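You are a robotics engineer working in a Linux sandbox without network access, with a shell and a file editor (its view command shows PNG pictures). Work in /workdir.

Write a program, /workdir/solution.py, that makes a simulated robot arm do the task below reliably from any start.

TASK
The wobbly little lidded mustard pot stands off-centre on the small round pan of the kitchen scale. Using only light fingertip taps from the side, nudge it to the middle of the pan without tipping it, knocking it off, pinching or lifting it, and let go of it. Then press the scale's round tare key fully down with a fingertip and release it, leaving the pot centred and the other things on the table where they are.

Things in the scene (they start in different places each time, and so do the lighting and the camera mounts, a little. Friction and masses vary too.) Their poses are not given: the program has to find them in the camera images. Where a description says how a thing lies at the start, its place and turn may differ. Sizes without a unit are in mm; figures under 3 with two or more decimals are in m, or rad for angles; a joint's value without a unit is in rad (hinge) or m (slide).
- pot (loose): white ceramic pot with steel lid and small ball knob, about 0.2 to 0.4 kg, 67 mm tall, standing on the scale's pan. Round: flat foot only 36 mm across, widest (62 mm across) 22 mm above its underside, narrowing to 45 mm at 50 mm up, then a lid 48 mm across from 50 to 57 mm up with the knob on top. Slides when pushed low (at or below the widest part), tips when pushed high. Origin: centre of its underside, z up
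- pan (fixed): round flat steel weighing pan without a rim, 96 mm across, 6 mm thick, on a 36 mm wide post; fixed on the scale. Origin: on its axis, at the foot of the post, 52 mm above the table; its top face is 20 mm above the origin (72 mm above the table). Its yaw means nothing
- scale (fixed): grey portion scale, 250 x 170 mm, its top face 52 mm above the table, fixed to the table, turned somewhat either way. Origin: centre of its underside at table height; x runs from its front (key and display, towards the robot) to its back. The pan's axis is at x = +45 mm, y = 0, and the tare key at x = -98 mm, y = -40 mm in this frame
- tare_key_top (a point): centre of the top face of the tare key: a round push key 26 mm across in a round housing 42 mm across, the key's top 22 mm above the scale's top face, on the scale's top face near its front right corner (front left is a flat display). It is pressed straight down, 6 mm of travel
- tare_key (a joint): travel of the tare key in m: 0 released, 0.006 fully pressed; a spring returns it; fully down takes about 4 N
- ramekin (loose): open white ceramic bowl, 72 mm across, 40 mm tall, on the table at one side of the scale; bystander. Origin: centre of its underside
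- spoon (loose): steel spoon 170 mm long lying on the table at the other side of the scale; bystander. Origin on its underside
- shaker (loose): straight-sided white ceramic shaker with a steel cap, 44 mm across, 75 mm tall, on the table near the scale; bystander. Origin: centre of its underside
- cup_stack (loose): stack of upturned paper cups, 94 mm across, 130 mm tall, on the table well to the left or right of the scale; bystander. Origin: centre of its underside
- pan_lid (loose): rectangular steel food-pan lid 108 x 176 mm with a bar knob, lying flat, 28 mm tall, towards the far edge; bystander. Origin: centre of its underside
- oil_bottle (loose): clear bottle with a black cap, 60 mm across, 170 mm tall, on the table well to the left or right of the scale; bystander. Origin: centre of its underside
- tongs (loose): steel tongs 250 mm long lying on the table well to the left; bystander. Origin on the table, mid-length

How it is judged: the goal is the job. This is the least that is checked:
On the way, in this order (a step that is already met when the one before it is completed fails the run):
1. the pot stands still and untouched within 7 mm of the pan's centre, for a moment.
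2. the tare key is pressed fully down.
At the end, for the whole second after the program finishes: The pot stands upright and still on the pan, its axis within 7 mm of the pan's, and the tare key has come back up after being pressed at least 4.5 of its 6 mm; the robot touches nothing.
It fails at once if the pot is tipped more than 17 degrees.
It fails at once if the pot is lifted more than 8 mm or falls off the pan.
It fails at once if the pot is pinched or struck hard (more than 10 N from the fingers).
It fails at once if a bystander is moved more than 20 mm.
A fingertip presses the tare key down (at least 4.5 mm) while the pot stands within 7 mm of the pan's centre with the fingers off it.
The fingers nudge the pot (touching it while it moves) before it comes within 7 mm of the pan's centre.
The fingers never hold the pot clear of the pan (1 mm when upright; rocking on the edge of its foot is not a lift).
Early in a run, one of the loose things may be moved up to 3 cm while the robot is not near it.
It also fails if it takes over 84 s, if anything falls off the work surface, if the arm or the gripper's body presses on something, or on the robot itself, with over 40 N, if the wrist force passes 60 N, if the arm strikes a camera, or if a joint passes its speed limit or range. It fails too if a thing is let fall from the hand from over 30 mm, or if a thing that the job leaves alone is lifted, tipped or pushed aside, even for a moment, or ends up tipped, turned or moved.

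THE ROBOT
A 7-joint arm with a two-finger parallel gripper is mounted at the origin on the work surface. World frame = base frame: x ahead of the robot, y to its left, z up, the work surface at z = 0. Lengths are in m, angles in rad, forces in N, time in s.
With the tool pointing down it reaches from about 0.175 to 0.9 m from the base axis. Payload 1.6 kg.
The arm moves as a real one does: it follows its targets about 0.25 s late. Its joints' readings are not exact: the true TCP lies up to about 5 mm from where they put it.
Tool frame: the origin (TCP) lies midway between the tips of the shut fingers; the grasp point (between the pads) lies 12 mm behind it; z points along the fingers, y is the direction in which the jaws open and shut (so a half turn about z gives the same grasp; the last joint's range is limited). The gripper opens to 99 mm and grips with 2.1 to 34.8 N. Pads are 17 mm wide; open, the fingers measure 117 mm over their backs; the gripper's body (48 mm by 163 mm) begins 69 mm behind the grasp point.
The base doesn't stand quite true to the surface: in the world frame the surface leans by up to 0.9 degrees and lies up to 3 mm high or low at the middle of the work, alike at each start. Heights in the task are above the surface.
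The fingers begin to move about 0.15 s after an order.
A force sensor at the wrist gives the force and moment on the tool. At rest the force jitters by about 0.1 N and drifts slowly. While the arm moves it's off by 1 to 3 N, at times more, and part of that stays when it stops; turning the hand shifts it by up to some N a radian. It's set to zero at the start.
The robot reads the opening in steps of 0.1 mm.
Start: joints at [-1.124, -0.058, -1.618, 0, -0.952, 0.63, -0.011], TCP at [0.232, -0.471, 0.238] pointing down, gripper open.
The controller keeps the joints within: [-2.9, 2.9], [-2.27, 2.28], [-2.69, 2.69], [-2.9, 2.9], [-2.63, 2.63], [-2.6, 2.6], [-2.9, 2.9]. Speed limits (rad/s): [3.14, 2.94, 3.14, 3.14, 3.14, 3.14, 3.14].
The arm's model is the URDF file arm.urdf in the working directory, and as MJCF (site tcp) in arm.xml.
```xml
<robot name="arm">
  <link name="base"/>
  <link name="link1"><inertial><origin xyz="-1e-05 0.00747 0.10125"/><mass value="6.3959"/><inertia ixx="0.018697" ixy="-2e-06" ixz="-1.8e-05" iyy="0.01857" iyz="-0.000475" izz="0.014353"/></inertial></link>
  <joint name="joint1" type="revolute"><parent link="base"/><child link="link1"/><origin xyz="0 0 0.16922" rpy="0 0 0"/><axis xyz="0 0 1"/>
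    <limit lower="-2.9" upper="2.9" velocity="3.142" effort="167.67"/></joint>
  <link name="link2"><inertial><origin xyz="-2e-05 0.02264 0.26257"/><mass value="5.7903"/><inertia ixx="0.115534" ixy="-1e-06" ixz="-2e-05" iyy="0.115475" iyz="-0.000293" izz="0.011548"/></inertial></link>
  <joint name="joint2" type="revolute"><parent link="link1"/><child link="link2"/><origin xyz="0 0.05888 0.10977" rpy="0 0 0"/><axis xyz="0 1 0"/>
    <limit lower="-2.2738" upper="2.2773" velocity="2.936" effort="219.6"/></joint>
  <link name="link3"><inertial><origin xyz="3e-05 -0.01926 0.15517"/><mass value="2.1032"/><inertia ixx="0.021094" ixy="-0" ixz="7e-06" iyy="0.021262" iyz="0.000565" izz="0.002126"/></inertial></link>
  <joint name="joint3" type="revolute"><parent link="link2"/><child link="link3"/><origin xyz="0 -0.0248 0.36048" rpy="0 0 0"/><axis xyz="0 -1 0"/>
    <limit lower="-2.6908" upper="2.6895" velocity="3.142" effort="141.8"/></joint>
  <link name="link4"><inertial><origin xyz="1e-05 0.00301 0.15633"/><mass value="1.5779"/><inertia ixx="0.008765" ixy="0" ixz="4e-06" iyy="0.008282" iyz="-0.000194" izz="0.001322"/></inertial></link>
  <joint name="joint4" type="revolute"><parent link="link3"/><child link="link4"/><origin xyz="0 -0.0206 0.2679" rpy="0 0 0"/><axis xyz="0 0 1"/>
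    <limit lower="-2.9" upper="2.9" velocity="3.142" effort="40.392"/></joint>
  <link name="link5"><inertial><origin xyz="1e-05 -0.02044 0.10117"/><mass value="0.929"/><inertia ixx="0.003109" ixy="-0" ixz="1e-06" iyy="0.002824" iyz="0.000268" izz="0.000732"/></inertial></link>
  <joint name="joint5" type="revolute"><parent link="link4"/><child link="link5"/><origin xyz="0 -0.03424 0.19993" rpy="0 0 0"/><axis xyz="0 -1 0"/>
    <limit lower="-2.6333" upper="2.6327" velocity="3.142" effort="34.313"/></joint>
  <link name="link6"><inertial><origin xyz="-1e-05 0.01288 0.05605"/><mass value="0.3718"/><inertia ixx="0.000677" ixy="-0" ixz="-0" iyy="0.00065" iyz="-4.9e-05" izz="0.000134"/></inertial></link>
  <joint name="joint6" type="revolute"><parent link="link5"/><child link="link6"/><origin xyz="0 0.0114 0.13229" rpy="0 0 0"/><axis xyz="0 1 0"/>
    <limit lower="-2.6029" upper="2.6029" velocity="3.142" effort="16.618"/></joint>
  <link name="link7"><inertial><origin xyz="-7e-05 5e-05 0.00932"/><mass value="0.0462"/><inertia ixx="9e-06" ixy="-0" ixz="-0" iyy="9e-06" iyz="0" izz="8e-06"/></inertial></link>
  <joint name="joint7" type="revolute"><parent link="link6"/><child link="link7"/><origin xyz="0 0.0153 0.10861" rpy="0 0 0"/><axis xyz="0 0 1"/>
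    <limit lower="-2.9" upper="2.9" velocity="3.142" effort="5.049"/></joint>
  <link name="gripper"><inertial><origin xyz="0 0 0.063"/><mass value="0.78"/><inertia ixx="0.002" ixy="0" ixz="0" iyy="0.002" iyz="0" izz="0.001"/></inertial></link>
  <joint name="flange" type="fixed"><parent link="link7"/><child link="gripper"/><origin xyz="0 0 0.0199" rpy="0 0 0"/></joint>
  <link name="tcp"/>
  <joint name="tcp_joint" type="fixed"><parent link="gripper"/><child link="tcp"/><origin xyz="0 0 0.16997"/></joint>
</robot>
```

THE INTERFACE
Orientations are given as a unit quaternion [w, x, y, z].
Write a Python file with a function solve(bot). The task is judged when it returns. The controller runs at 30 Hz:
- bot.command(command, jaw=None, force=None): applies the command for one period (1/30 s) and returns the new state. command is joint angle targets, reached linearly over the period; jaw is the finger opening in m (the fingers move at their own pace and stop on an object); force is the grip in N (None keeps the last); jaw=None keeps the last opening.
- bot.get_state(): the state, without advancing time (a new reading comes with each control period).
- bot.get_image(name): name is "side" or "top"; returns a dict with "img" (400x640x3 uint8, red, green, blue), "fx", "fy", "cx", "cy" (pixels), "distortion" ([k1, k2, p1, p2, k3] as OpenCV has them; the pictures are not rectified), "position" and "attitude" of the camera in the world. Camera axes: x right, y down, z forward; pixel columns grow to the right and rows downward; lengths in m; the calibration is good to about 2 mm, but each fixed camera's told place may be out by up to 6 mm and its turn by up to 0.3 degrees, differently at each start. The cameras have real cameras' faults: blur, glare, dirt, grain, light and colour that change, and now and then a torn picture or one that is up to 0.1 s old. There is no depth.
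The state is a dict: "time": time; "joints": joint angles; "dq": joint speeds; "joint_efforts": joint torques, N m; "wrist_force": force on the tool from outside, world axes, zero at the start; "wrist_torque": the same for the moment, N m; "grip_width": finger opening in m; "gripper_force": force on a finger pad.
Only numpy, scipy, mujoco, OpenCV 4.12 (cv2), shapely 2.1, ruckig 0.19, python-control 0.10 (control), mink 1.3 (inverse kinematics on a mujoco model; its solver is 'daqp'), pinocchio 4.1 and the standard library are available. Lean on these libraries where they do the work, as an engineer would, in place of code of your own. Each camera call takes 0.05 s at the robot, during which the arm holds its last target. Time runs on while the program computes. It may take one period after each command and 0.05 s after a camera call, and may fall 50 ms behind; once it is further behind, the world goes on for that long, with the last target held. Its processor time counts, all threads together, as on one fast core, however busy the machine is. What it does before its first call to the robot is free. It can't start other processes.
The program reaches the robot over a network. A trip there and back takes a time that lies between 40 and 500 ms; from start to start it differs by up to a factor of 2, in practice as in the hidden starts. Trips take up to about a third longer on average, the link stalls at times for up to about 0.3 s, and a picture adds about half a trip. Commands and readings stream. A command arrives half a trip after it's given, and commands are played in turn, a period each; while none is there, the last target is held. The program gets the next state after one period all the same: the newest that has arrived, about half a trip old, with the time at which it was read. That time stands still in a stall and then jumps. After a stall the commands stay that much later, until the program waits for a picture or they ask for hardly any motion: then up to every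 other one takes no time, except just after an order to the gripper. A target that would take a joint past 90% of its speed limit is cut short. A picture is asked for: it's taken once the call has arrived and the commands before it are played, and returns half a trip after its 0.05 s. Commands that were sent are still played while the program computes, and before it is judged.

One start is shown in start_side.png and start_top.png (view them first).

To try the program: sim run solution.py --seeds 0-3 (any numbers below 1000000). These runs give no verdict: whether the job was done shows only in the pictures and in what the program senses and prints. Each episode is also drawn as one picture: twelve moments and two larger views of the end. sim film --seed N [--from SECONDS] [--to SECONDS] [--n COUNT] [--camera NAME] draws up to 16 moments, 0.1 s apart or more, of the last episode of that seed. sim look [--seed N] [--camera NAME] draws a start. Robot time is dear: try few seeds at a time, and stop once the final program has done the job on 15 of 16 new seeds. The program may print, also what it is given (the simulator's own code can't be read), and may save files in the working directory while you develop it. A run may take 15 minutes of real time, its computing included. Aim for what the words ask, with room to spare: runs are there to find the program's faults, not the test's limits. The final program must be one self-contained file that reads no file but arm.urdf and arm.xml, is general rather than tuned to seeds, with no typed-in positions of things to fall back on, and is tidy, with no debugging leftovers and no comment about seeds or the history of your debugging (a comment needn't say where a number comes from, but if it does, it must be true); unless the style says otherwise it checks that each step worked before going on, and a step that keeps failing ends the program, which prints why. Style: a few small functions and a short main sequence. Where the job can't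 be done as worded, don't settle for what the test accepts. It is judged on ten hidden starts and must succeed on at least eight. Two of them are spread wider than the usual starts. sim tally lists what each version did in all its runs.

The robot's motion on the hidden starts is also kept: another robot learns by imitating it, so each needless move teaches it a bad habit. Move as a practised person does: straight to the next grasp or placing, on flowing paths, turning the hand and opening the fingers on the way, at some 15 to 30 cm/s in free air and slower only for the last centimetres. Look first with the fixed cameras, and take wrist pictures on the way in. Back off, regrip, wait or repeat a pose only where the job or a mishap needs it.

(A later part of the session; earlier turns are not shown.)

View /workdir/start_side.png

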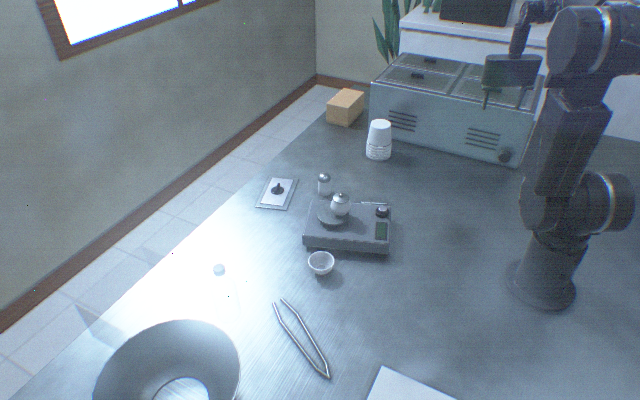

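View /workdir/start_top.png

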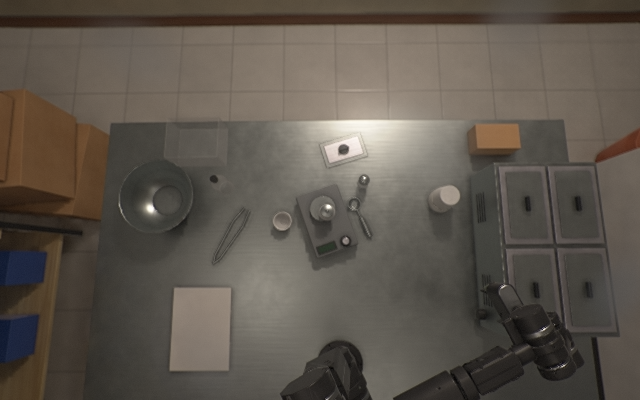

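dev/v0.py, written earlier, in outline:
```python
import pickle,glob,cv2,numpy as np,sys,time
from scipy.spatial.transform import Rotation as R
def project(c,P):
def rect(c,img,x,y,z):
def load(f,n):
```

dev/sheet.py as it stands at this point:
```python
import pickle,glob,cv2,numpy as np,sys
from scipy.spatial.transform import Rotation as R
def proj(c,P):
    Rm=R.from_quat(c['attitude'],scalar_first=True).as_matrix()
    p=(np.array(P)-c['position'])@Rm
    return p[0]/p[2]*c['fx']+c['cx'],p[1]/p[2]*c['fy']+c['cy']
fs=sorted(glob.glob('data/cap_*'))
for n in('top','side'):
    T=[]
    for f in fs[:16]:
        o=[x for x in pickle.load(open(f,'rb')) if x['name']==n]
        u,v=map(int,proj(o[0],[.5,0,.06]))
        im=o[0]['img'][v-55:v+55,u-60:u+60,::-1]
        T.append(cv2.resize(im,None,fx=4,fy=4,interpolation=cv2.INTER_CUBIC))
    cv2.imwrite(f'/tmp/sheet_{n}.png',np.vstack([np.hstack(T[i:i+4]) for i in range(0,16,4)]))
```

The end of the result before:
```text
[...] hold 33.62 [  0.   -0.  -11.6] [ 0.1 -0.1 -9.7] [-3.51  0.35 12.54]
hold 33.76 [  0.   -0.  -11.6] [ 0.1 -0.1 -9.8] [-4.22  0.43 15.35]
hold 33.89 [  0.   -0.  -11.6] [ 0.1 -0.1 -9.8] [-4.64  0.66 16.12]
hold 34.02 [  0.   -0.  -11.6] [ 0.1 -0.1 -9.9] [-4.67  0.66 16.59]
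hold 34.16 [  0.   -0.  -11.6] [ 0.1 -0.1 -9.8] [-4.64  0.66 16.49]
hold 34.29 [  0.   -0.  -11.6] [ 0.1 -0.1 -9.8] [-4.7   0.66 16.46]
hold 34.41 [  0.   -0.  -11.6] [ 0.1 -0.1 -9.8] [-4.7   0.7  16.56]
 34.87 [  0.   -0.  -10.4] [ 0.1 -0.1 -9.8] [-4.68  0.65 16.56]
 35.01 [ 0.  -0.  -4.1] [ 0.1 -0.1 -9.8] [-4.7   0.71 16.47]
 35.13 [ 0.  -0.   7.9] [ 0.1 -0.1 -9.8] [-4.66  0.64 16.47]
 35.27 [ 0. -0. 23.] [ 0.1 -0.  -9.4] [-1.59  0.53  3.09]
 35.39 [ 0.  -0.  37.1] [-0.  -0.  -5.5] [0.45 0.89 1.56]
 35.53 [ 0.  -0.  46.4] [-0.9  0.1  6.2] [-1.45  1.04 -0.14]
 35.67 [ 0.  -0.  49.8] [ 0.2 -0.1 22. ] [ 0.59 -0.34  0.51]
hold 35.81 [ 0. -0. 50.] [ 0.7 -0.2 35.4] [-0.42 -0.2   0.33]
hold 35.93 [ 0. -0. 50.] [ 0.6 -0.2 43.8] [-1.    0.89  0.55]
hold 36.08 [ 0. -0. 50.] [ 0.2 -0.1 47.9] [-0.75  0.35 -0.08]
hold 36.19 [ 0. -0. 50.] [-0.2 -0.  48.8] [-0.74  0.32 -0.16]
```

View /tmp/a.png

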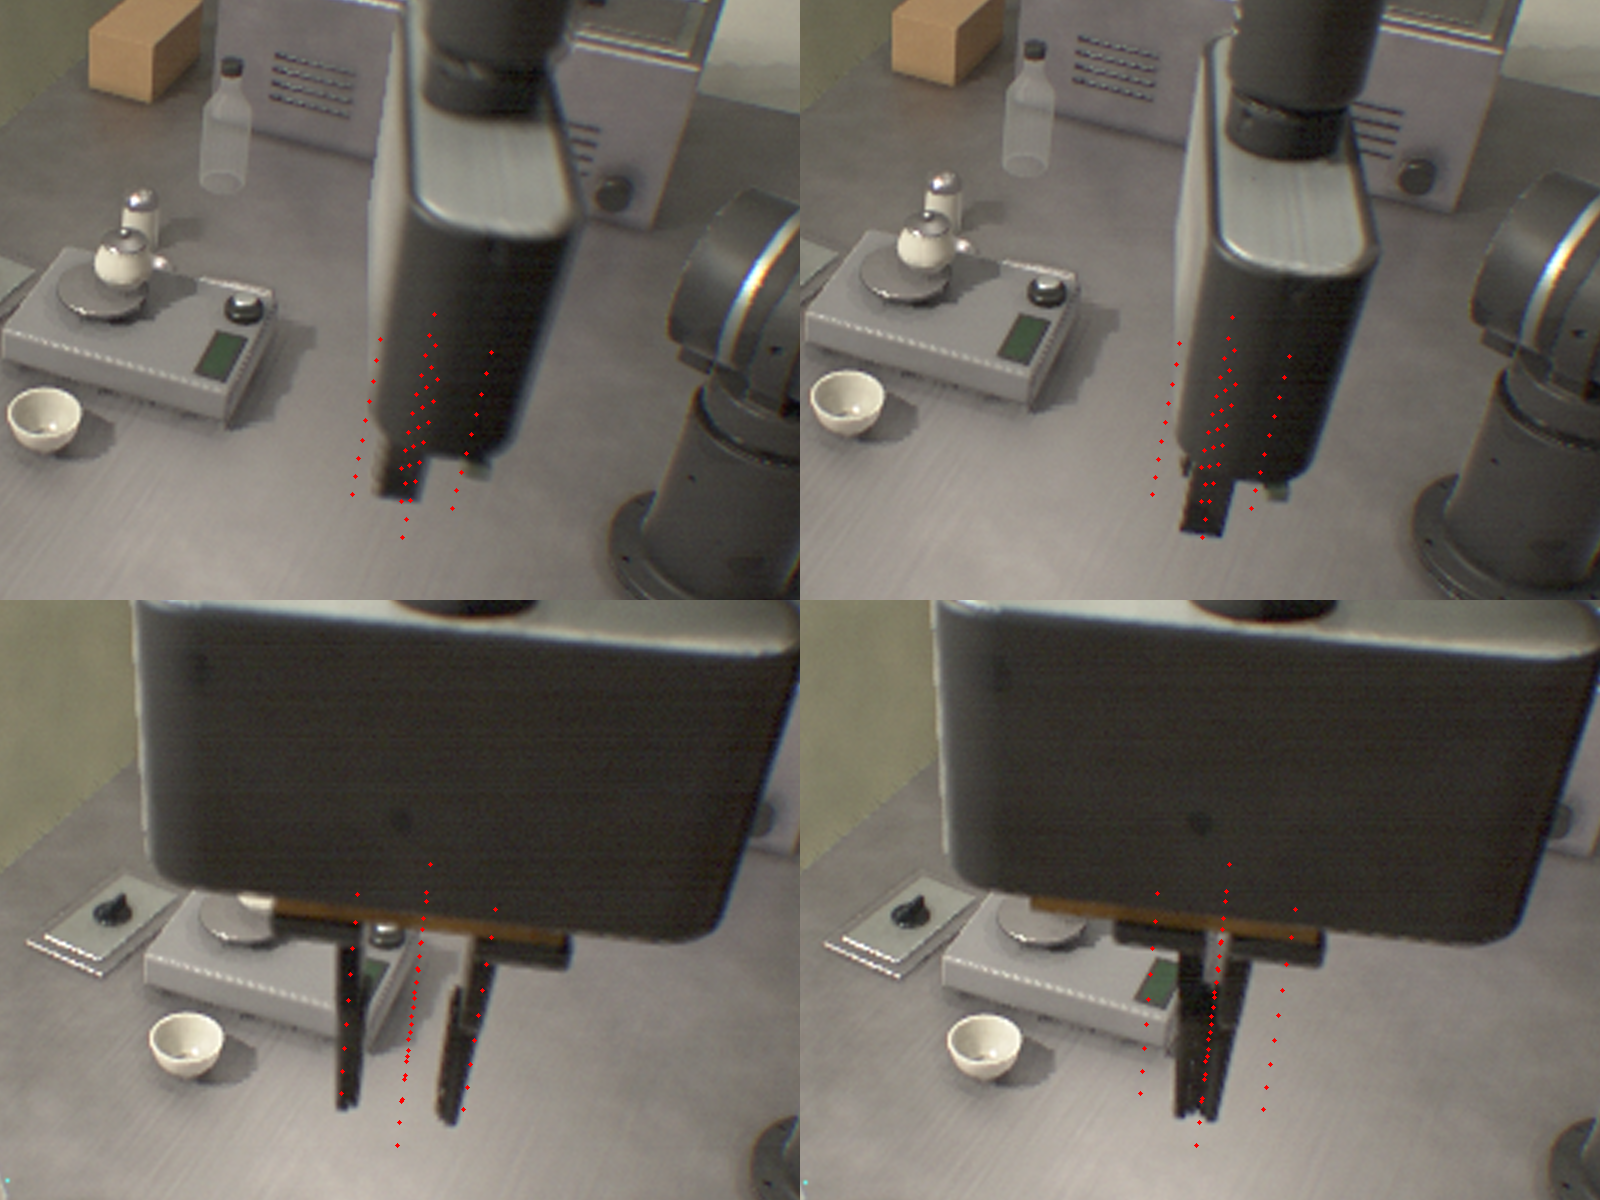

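```bash
cd /workdir; cat > dev/v1.py <<'E'
import sys; sys.path.insert(0,'dev')
from v0 import *
import shapely, os
from scipy.optimize import minimize
POT=np.array([(18,0),(25,6),(29.5,14),(31,22),(29.5,33),(26,43),(22.5,50),(24,50),(24,52),(12,57)])/1e3
def ring(c,r,n=48):
    a=np.linspace(0,2*np.pi,n,endpoint=False); return np.array(c)+r*np.stack([np.cos(a),np.sin(a),0*a],-1)
def outline(cam,pts): return shapely.MultiPoint(project(cam,pts)).convex_hull
def lathe(c,prof): return np.vstack([ring(np.array(c)+[0,0,z],r) for r,z in prof])
def edges(poly,hidden=None):
    b=shapely.orient_polygons(poly).exterior; s=np.arange(0,b.length,1.)
    at=lambda s:shapely.get_coordinates(shapely.line_interpolate_point(b,s%b.length))
    p=at(s); t=at(s+.5)-at(s-.5); n=t[:,::-1]*[1,-1]/np.linalg.norm(t,axis=1,keepdims=True)
    e=np.c_[p,n]
    return e if hidden is None else e[~shapely.contains_xy(hidden,p)]
def grad(cam,sig=.6):
    g=cv2.GaussianBlur(np.log(cam['img'].mean(2)+20),(0,0),sig)
    cam['g']=np.dstack([cv2.Scharr(g,-1,1,0),cv2.Scharr(g,-1,0,1)])/32
def score(cam,e,shifts,sign=0,k=.03):
    uv=(e[None,:,:2]+shifts[:,None]).astype('f4'); g=cv2.remap(cam['g'],uv,None,cv2.INTER_CUBIC)
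    gn=g[...,0]*e[:,2]+g[...,1]*e[:,3]; gt=g[...,0]*e[:,3]-g[...,1]*e[:,2]
    if sign: gn=np.maximum(gn*sign,0)
    m=np.sqrt(gn**2+gt**2)+1e-6
    return (np.log1p(m/k)*(gn/m)**4).sum(1)
def grid(h,s):
    a=np.arange(-h,h+s/2,s); return np.stack(np.meshgrid(a,a,indexing='ij'),-1).reshape(-1,2)
def shifts(cam,c,G): return project(cam,np.array(c)+np.c_[G,0*G[:,0]])-project(cam,np.array(c))
def loc(cam,c,E,h,s=.001):
    G=grid(h,s); sc=sum(score(cam,e,shifts(cam,c,G),sg)*w for e,sg,w in E); d=G[sc.argmax()]
    G=d+grid(s,s/5); sc=sum(score(cam,e,shifts(cam,c,G),sg)*w for e,sg,w in E); return G[sc.argmax()],sc.max()
def W(pose,p): return R.from_euler('z',pose[2]).apply(p)+[pose[0],pose[1],0]
def panel(cam,pose):
    d=W(pose,[[-.098+a*.016,.034+b*.037,.053] for a in(-1,1) for b in(-1,1)]); k=W(pose,[-.098,-.04,0])
    return [(edges(outline(cam,d)),1,1),(edges(outline(cam,ring(k+[0,0,.074],.013))),-1,1),(edges(outline(cam,lathe(k,[(.021,.052),(.021,.062)]))),1,1)]
def pot_edges(cam,c):
    return [(edges(outline(cam,lathe(c,POT))),0,1),(edges(outline(cam,ring(c+[0,0,.051],.024))),0,1)]
def pan_edges(cam,c,pot):
    h=outline(cam,lathe(pot,POT)).buffer(1.5)
    return [(edges(outline(cam,lathe(c,[(.048,0),(.048,-.003)])),h),0,1)]
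if __name__=='__main__':
    fs=sorted(glob.glob('data/cap_*'))
    if not os.path.exists('data/coarse.pkl'): pickle.dump([find(load(f,'top'))[1:] for f in fs],open('data/coarse.pkl','wb'))
    co=pickle.load(open('data/coarse.pkl','rb')); TT={'top':[],'side':[]}; RES=[]
    for f,p0 in zip(fs,co):
        row=[];res={}
        for n in('top','side'):
            cam=load(f,n); grad(cam); best=[]
            k=W(p0,[-.098,0,.06])
            for dy in np.radians(np.arange(-6,6.1,.5)):
                p=np.r_[k[:2]+.098*np.array([np.cos(p0[2]+dy),np.sin(p0[2]+dy)]),p0[2]+dy]
                d,s=loc(cam,k,panel(cam,p),.02,.002); best.append((s,*(p+[*d,0])))
            p=np.array(max(best)[1:]); pan=W(p,[.045,0,.072])
            d,s=loc(cam,pan,pot_edges(cam,pan),.036); pot=pan+[*d,0]
            d2,s2=loc(cam,pan,pan_edges(cam,pan,pot),.01)
            row+=[*(pan[:2]*1e3),np.degrees(p[2]),*d2*1e3,*(d-d2)*1e3]; res[n]=(p,pan+[*d2,0],pot)
            u,v=project(cam,pan+[0,0,.02]).astype(int); im=cv2.resize(cam['img'][v-25:v+25,u-25:u+25,::-1],None,fx=8,fy=8,interpolation=cv2.INTER_CUBIC); im=((im-im.min())/np.ptp(im)*255).astype('u1').copy()
            for e,_,_ in pot_edges(cam,pot)+pan_edges(cam,pan+[*d2,0],pot):
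                for q in e[::2]: cv2.circle(im,tuple(((q[:2]-[u-25,v-25]+.5)*8).astype(int)),1,(0,0,255),-1)
            TT[n].append(im)
        RES.append(res); r=np.array(row); np.set_printoptions(suppress=True,linewidth=200,precision=1,floatmode='fixed'); print(r[:7],'| diff',r[7:10]-r[:3],r[10:12],r[12:]-r[5:7])
    pickle.dump(RES,open('data/res.pkl','wb'))
    for n,T in TT.items(): cv2.imwrite(f'/tmp/{n}.png',np.vstack([np.hstack(T[i:i+4]) for i in range(0,16,4)]))
E
python dev/v1.py
```

View /tmp/side.png

View /tmp/top.png

```text
[ 635.8 -130.0  -27.5   -1.0   -1.4    7.8   23.2] | diff [-10.4  10.4   0.0] [-3.0  0.6] [ 2.8 -7.0]
[619.0 -35.6   4.5  -0.2   0.6 -14.4 -16.8] | diff [-0.1  4.0  0.5] [ 2.6 -2.4] [-0.6 -5.4]
[622.9   2.6 -23.5   0.8   0.4 -21.0   0.2] | diff [-0.5  9.7 -0.5] [-0.0 -3.4] [1.0 0.8]
[661.1  81.5  26.0  -0.2  -0.8  20.4  -7.4] | diff [ 1.6 -6.0  0.0] [ 2.8 -0.6] [-2.0 -2.0]
[700.0  20.0 -12.5  -0.0  -0.6 -18.6  -7.0] | diff [ 0.1  3.2 -0.5] [0.4 1.4] [ 3.4 -4.4]
[678.6  50.6 -24.0  -2.6  -1.4 -34.4 -17.6] | diff [0.8 9.2 0.0] [-1.0 -1.8] [17.0  1.2]
[707.1 110.4 -15.0  -0.6  -1.2  -2.8  23.2] | diff [1.6 7.6 0.0] [0.8 1.0] [ 0.0 -5.8]
[689.1  41.2  -7.0  -1.4  -0.6   4.0 -23.0] | diff [ 1.4  4.0 -0.5] [ 0.6 -3.6] [1.4 1.4]
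[669.7  19.2  16.0  -0.0  -0.4 -17.4   6.2] | diff [-9.1 19.2  0.5] [-0.8 -3.6] [-0.6  0.2]
[655.2 113.0  17.0   0.4  -2.2  13.6 -13.0] | diff [-4.0 -2.4 -0.5] [-0.4 -2.0] [5.0 2.2]
[576.8  16.2  -9.5  -0.4  -0.2  18.8   7.8] | diff [-2.8 14.0  0.0] [ 2.4 -1.4] [-2.0 -0.8]
[618.8 -58.9 -27.0  -1.6  -1.2   8.0  -8.8] | diff [12.0 -0.2 -1.0] [-0.8 -0.0] [-27.6  -3.0]
[690.4 179.6 -18.5  -1.4  -1.0 -19.4 -15.8] | diff [0.4 6.4 1.0] [ 0.2 -5.4] [0.6 1.8]
[627.6 154.2 -14.5  -0.2   1.2 -25.2   0.2] | diff [-9.1  4.4  1.5] [-1.6 -4.0] [ 3.4 -2.4]
[ 613.2 -203.8  -18.0   -0.6   -2.8   18.0   15.4] | diff [ 4.8 -4.0 -0.5] [ 1.8 -3.8] [-0.6 -3.0]
[597.3 175.3 -26.0  -0.6  -0.4   8.6 -21.8] | diff [-5.1  7.1  0.5] [-0.4 -3.8] [-0.8  1.2]
```

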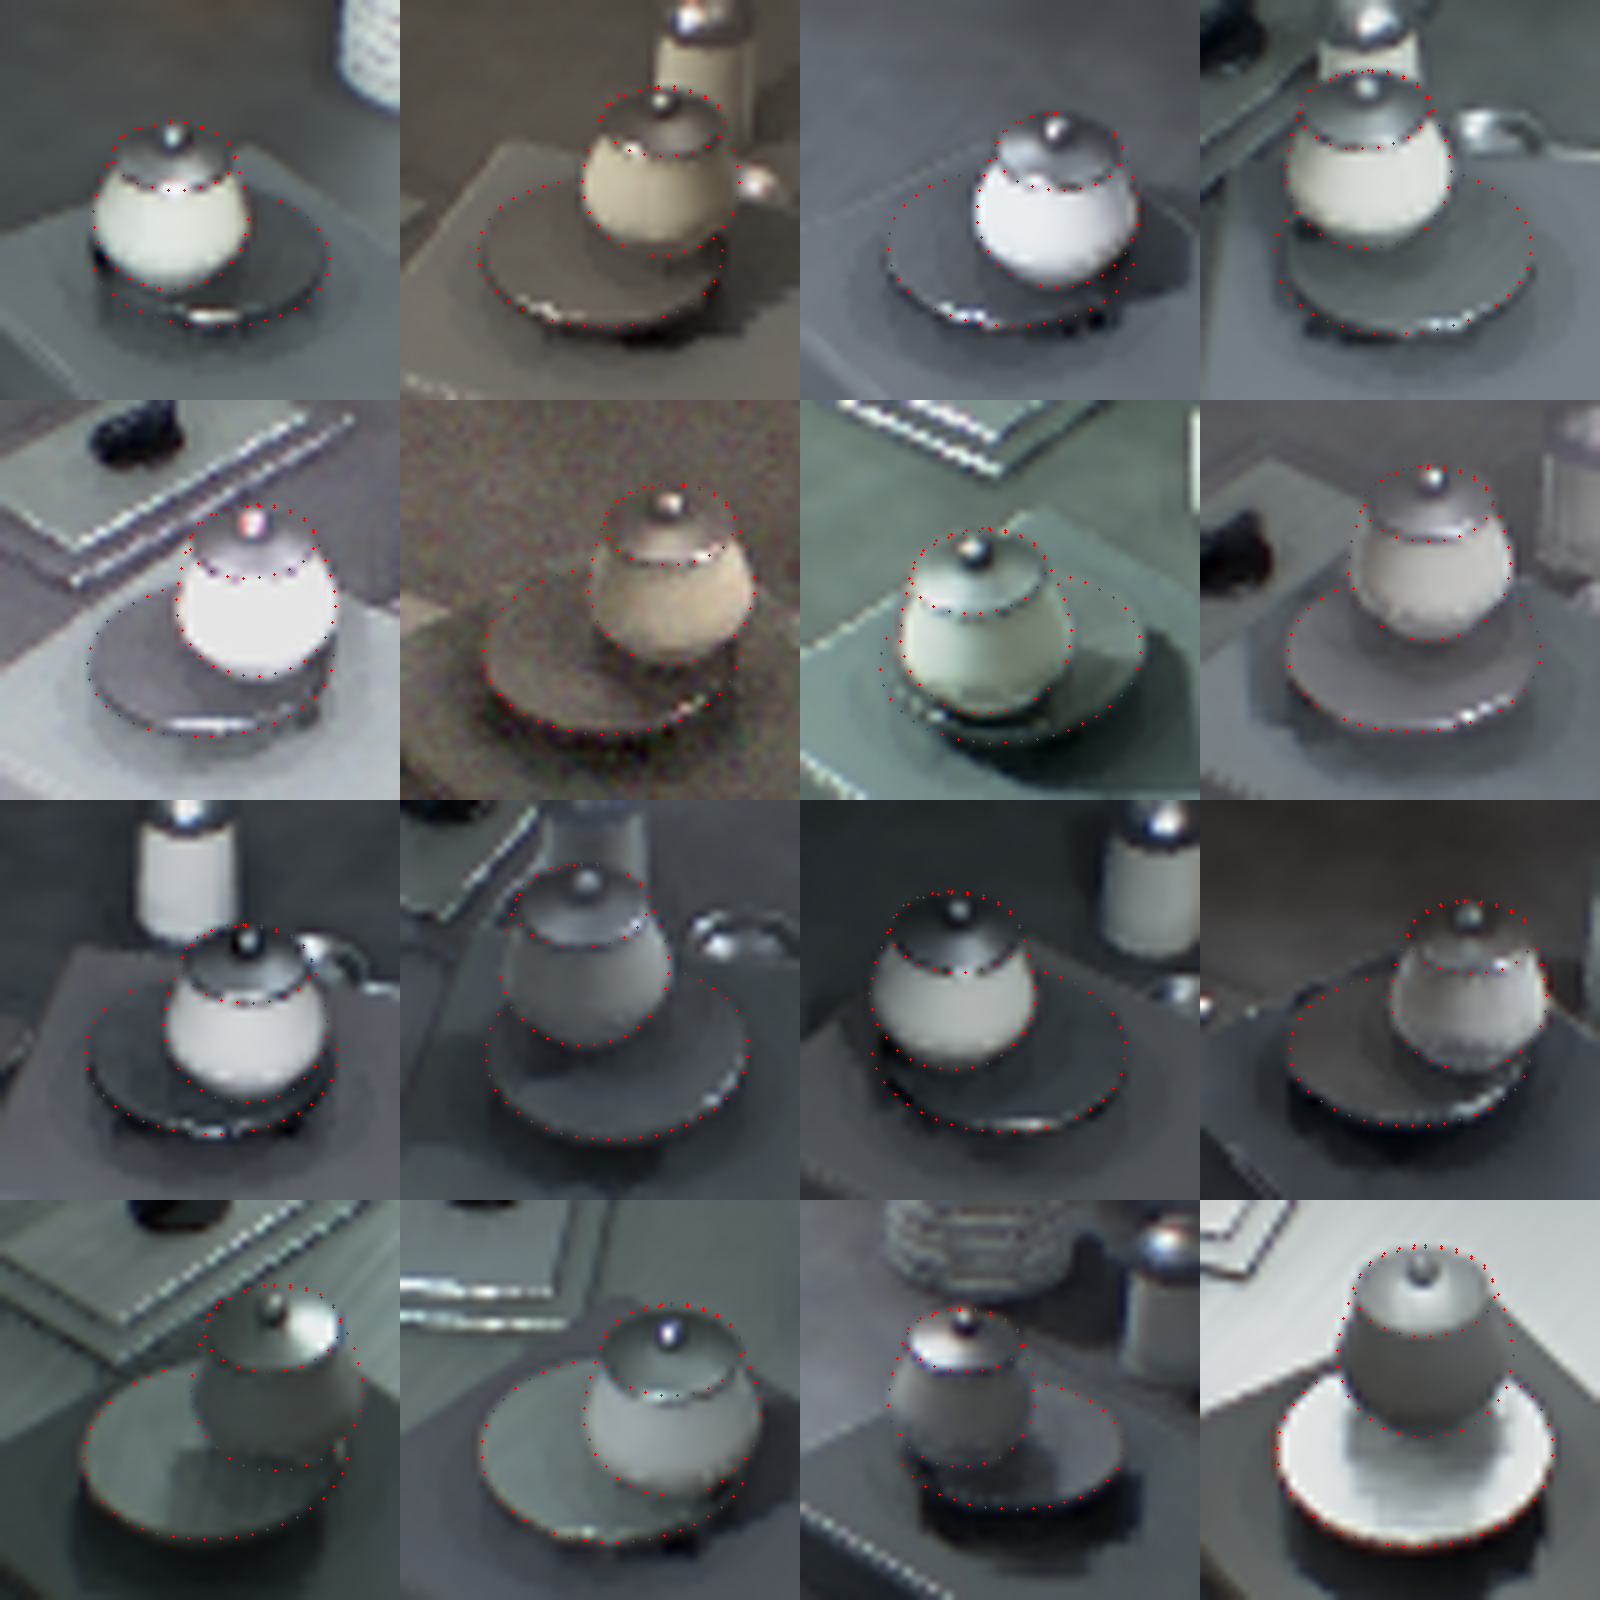

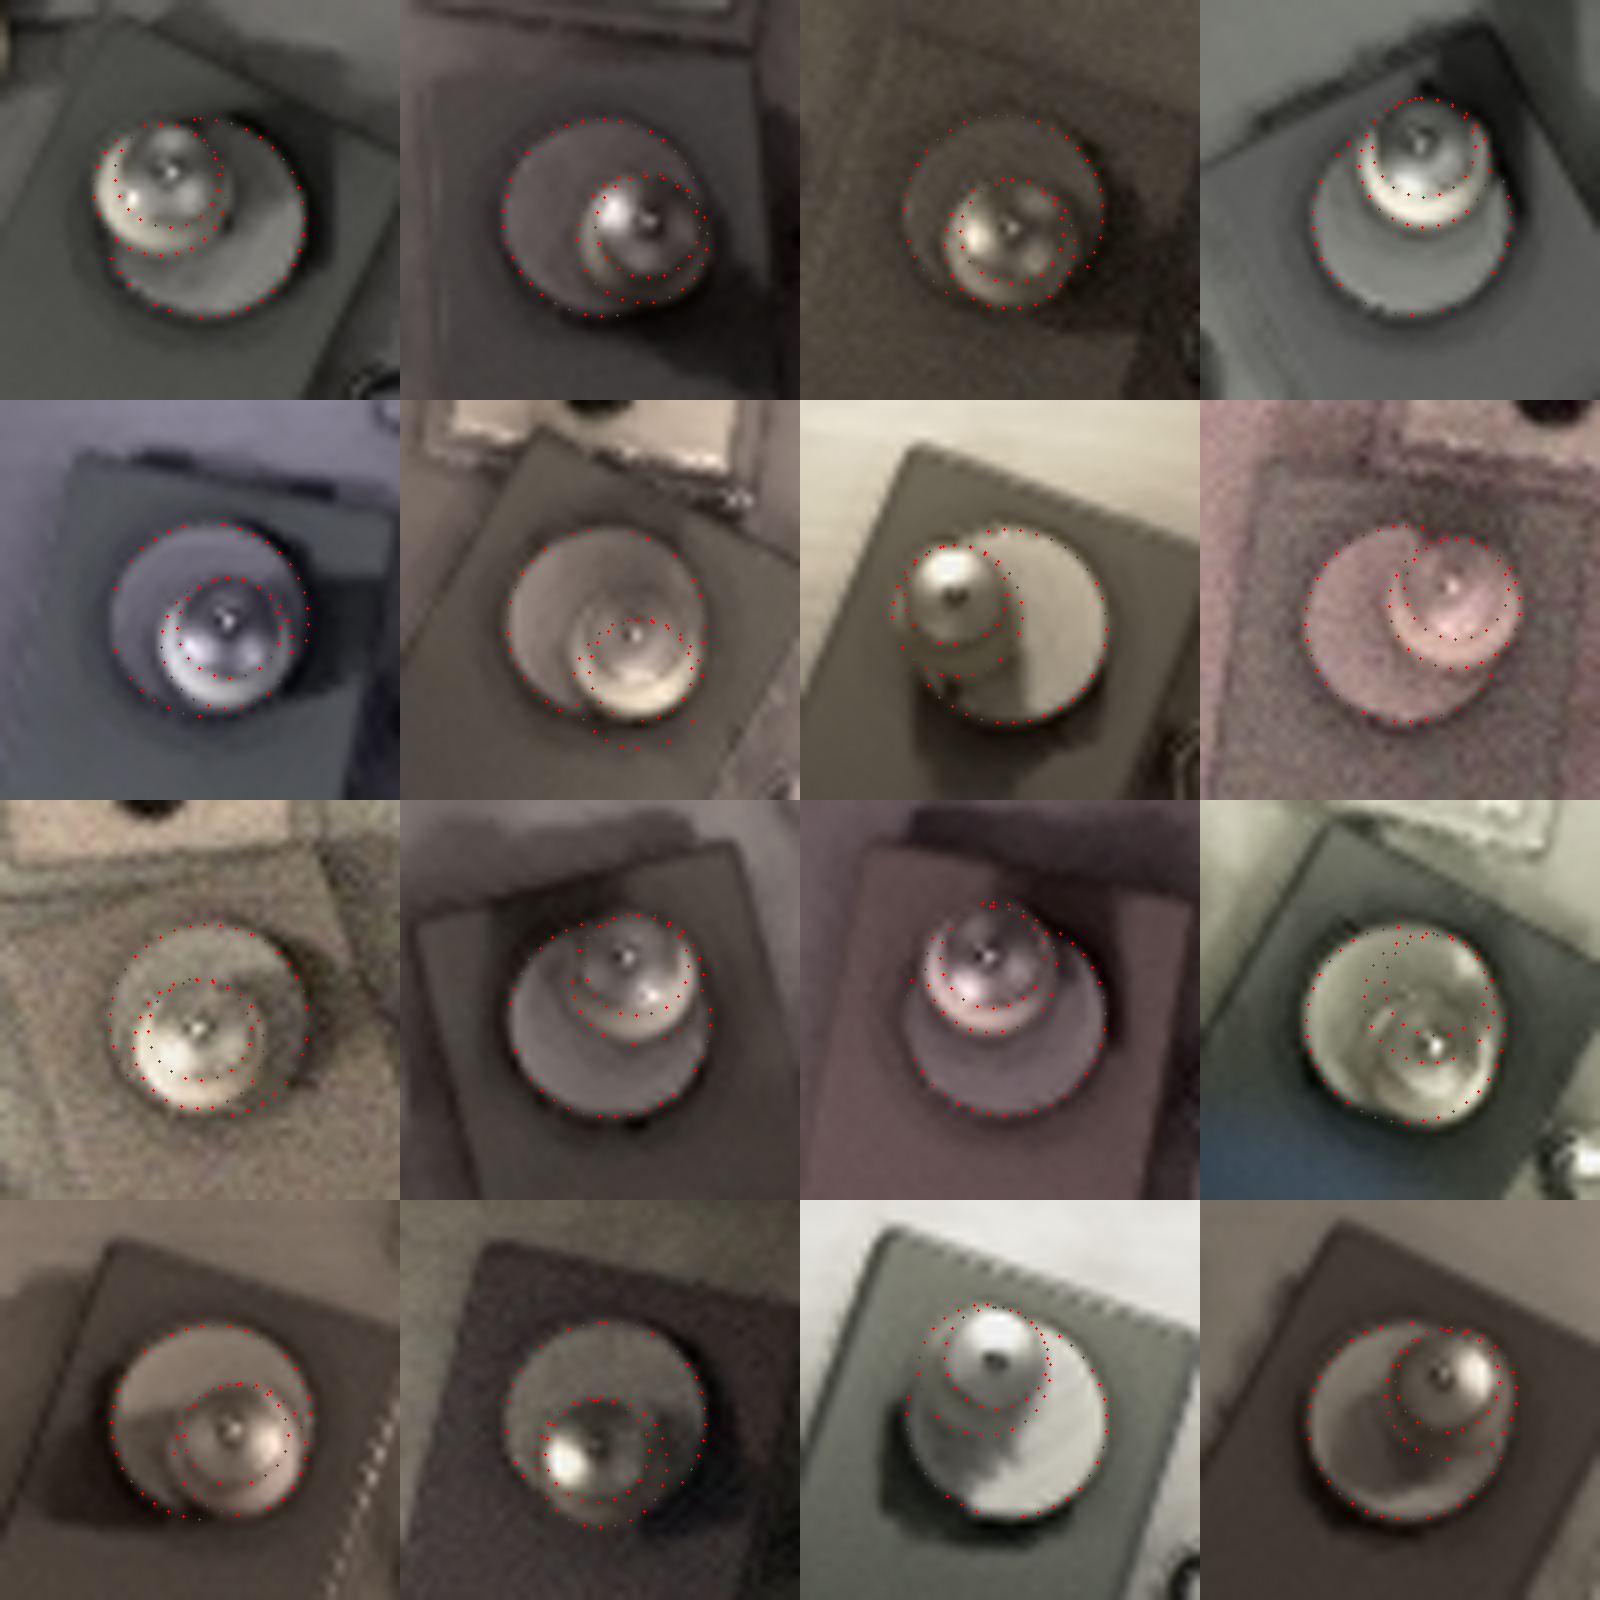

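```bash
cd /workdir; cat > dev/vis.py <<'E'
import sys; sys.path.insert(0,'dev')
from v1 import *
import itertools
cam=load(sorted(glob.glob('data/cap_*'))[1],'side'); pot=np.array([.64,0,.072])
B=[(.0085,.012,0,.07),(.022,.04,.068,.081),(.024,.082,.081,.17),(.045,.045,.17,.4)]
e=np.vstack([x[0] for x in pot_edges(cam,pot)])
print('az',list(range(0,360,20)))
for lean,back,up in [(0,.005,0),(0,.015,0),(0,.005,.02),(0,.005,.035),(0,.005,.05),(15,.005,0),(25,.005,0),(35,.005,0)]:
    row=[]
    for az in np.radians(np.arange(0,360,20)):
        o=np.array([np.cos(az),np.sin(az),0]); p=pot+o*(.0395+back)+[0,0,.011+up]; best=0
        for sg in(-1,1):
            r=R.from_euler('z',az)*R.from_euler('x',sg*np.radians(lean)); ok=np.ones(len(e),bool)
            for a,b,z0,z1 in B:
                pts=p+r.apply(list(itertools.product((-a,a),(-b,b),(z0,z1))))
                if (cam['position']-pot)[:2]@o[:2]>-.3: ok&=~shapely.contains_xy(outline(cam,pts).buffer(1.5),e[:,:2])
            best=max(best,ok.mean())
        row.append(int(best*100))
    print(lean,back,up,row)
E
python dev/vis.py
```

```text
az [0, 20, 40, 60, 80, 100, 120, 140, 160, 180, 200, 220, 240, 260, 280, 300, 320, 340]
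0 0.005 0 [100, 95, 59, 23, 15, 14, 20, 14, 17, 27, 66, 93, 100, 100, 100, 100, 100, 100]
0 0.015 0 [100, 100, 74, 36, 17, 14, 15, 13, 19, 43, 80, 100, 100, 100, 100, 100, 100, 100]
0 0.005 0.02 [100, 100, 71, 42, 30, 28, 38, 31, 31, 44, 79, 100, 100, 100, 100, 100, 100, 100]
0 0.005 0.035 [100, 100, 88, 59, 43, 44, 66, 47, 45, 61, 98, 100, 100, 100, 100, 100, 100, 100]
0 0.005 0.05 [100, 100, 100, 87, 73, 59, 66, 61, 73, 91, 100, 100, 100, 100, 100, 100, 100, 100]
15 0.005 0 [100, 93, 89, 58, 43, 28, 18, 28, 46, 60, 96, 94, 100, 100, 100, 100, 100, 100]
25 0.005 0 [100, 93, 96, 88, 69, 42, 31, 45, 79, 89, 98, 92, 100, 100, 100, 100, 100, 100]
35 0.005 0 [100, 92, 97, 90, 85, 67, 42, 75, 85, 91, 99, 88, 100, 100, 100, 100, 100, 100]
```

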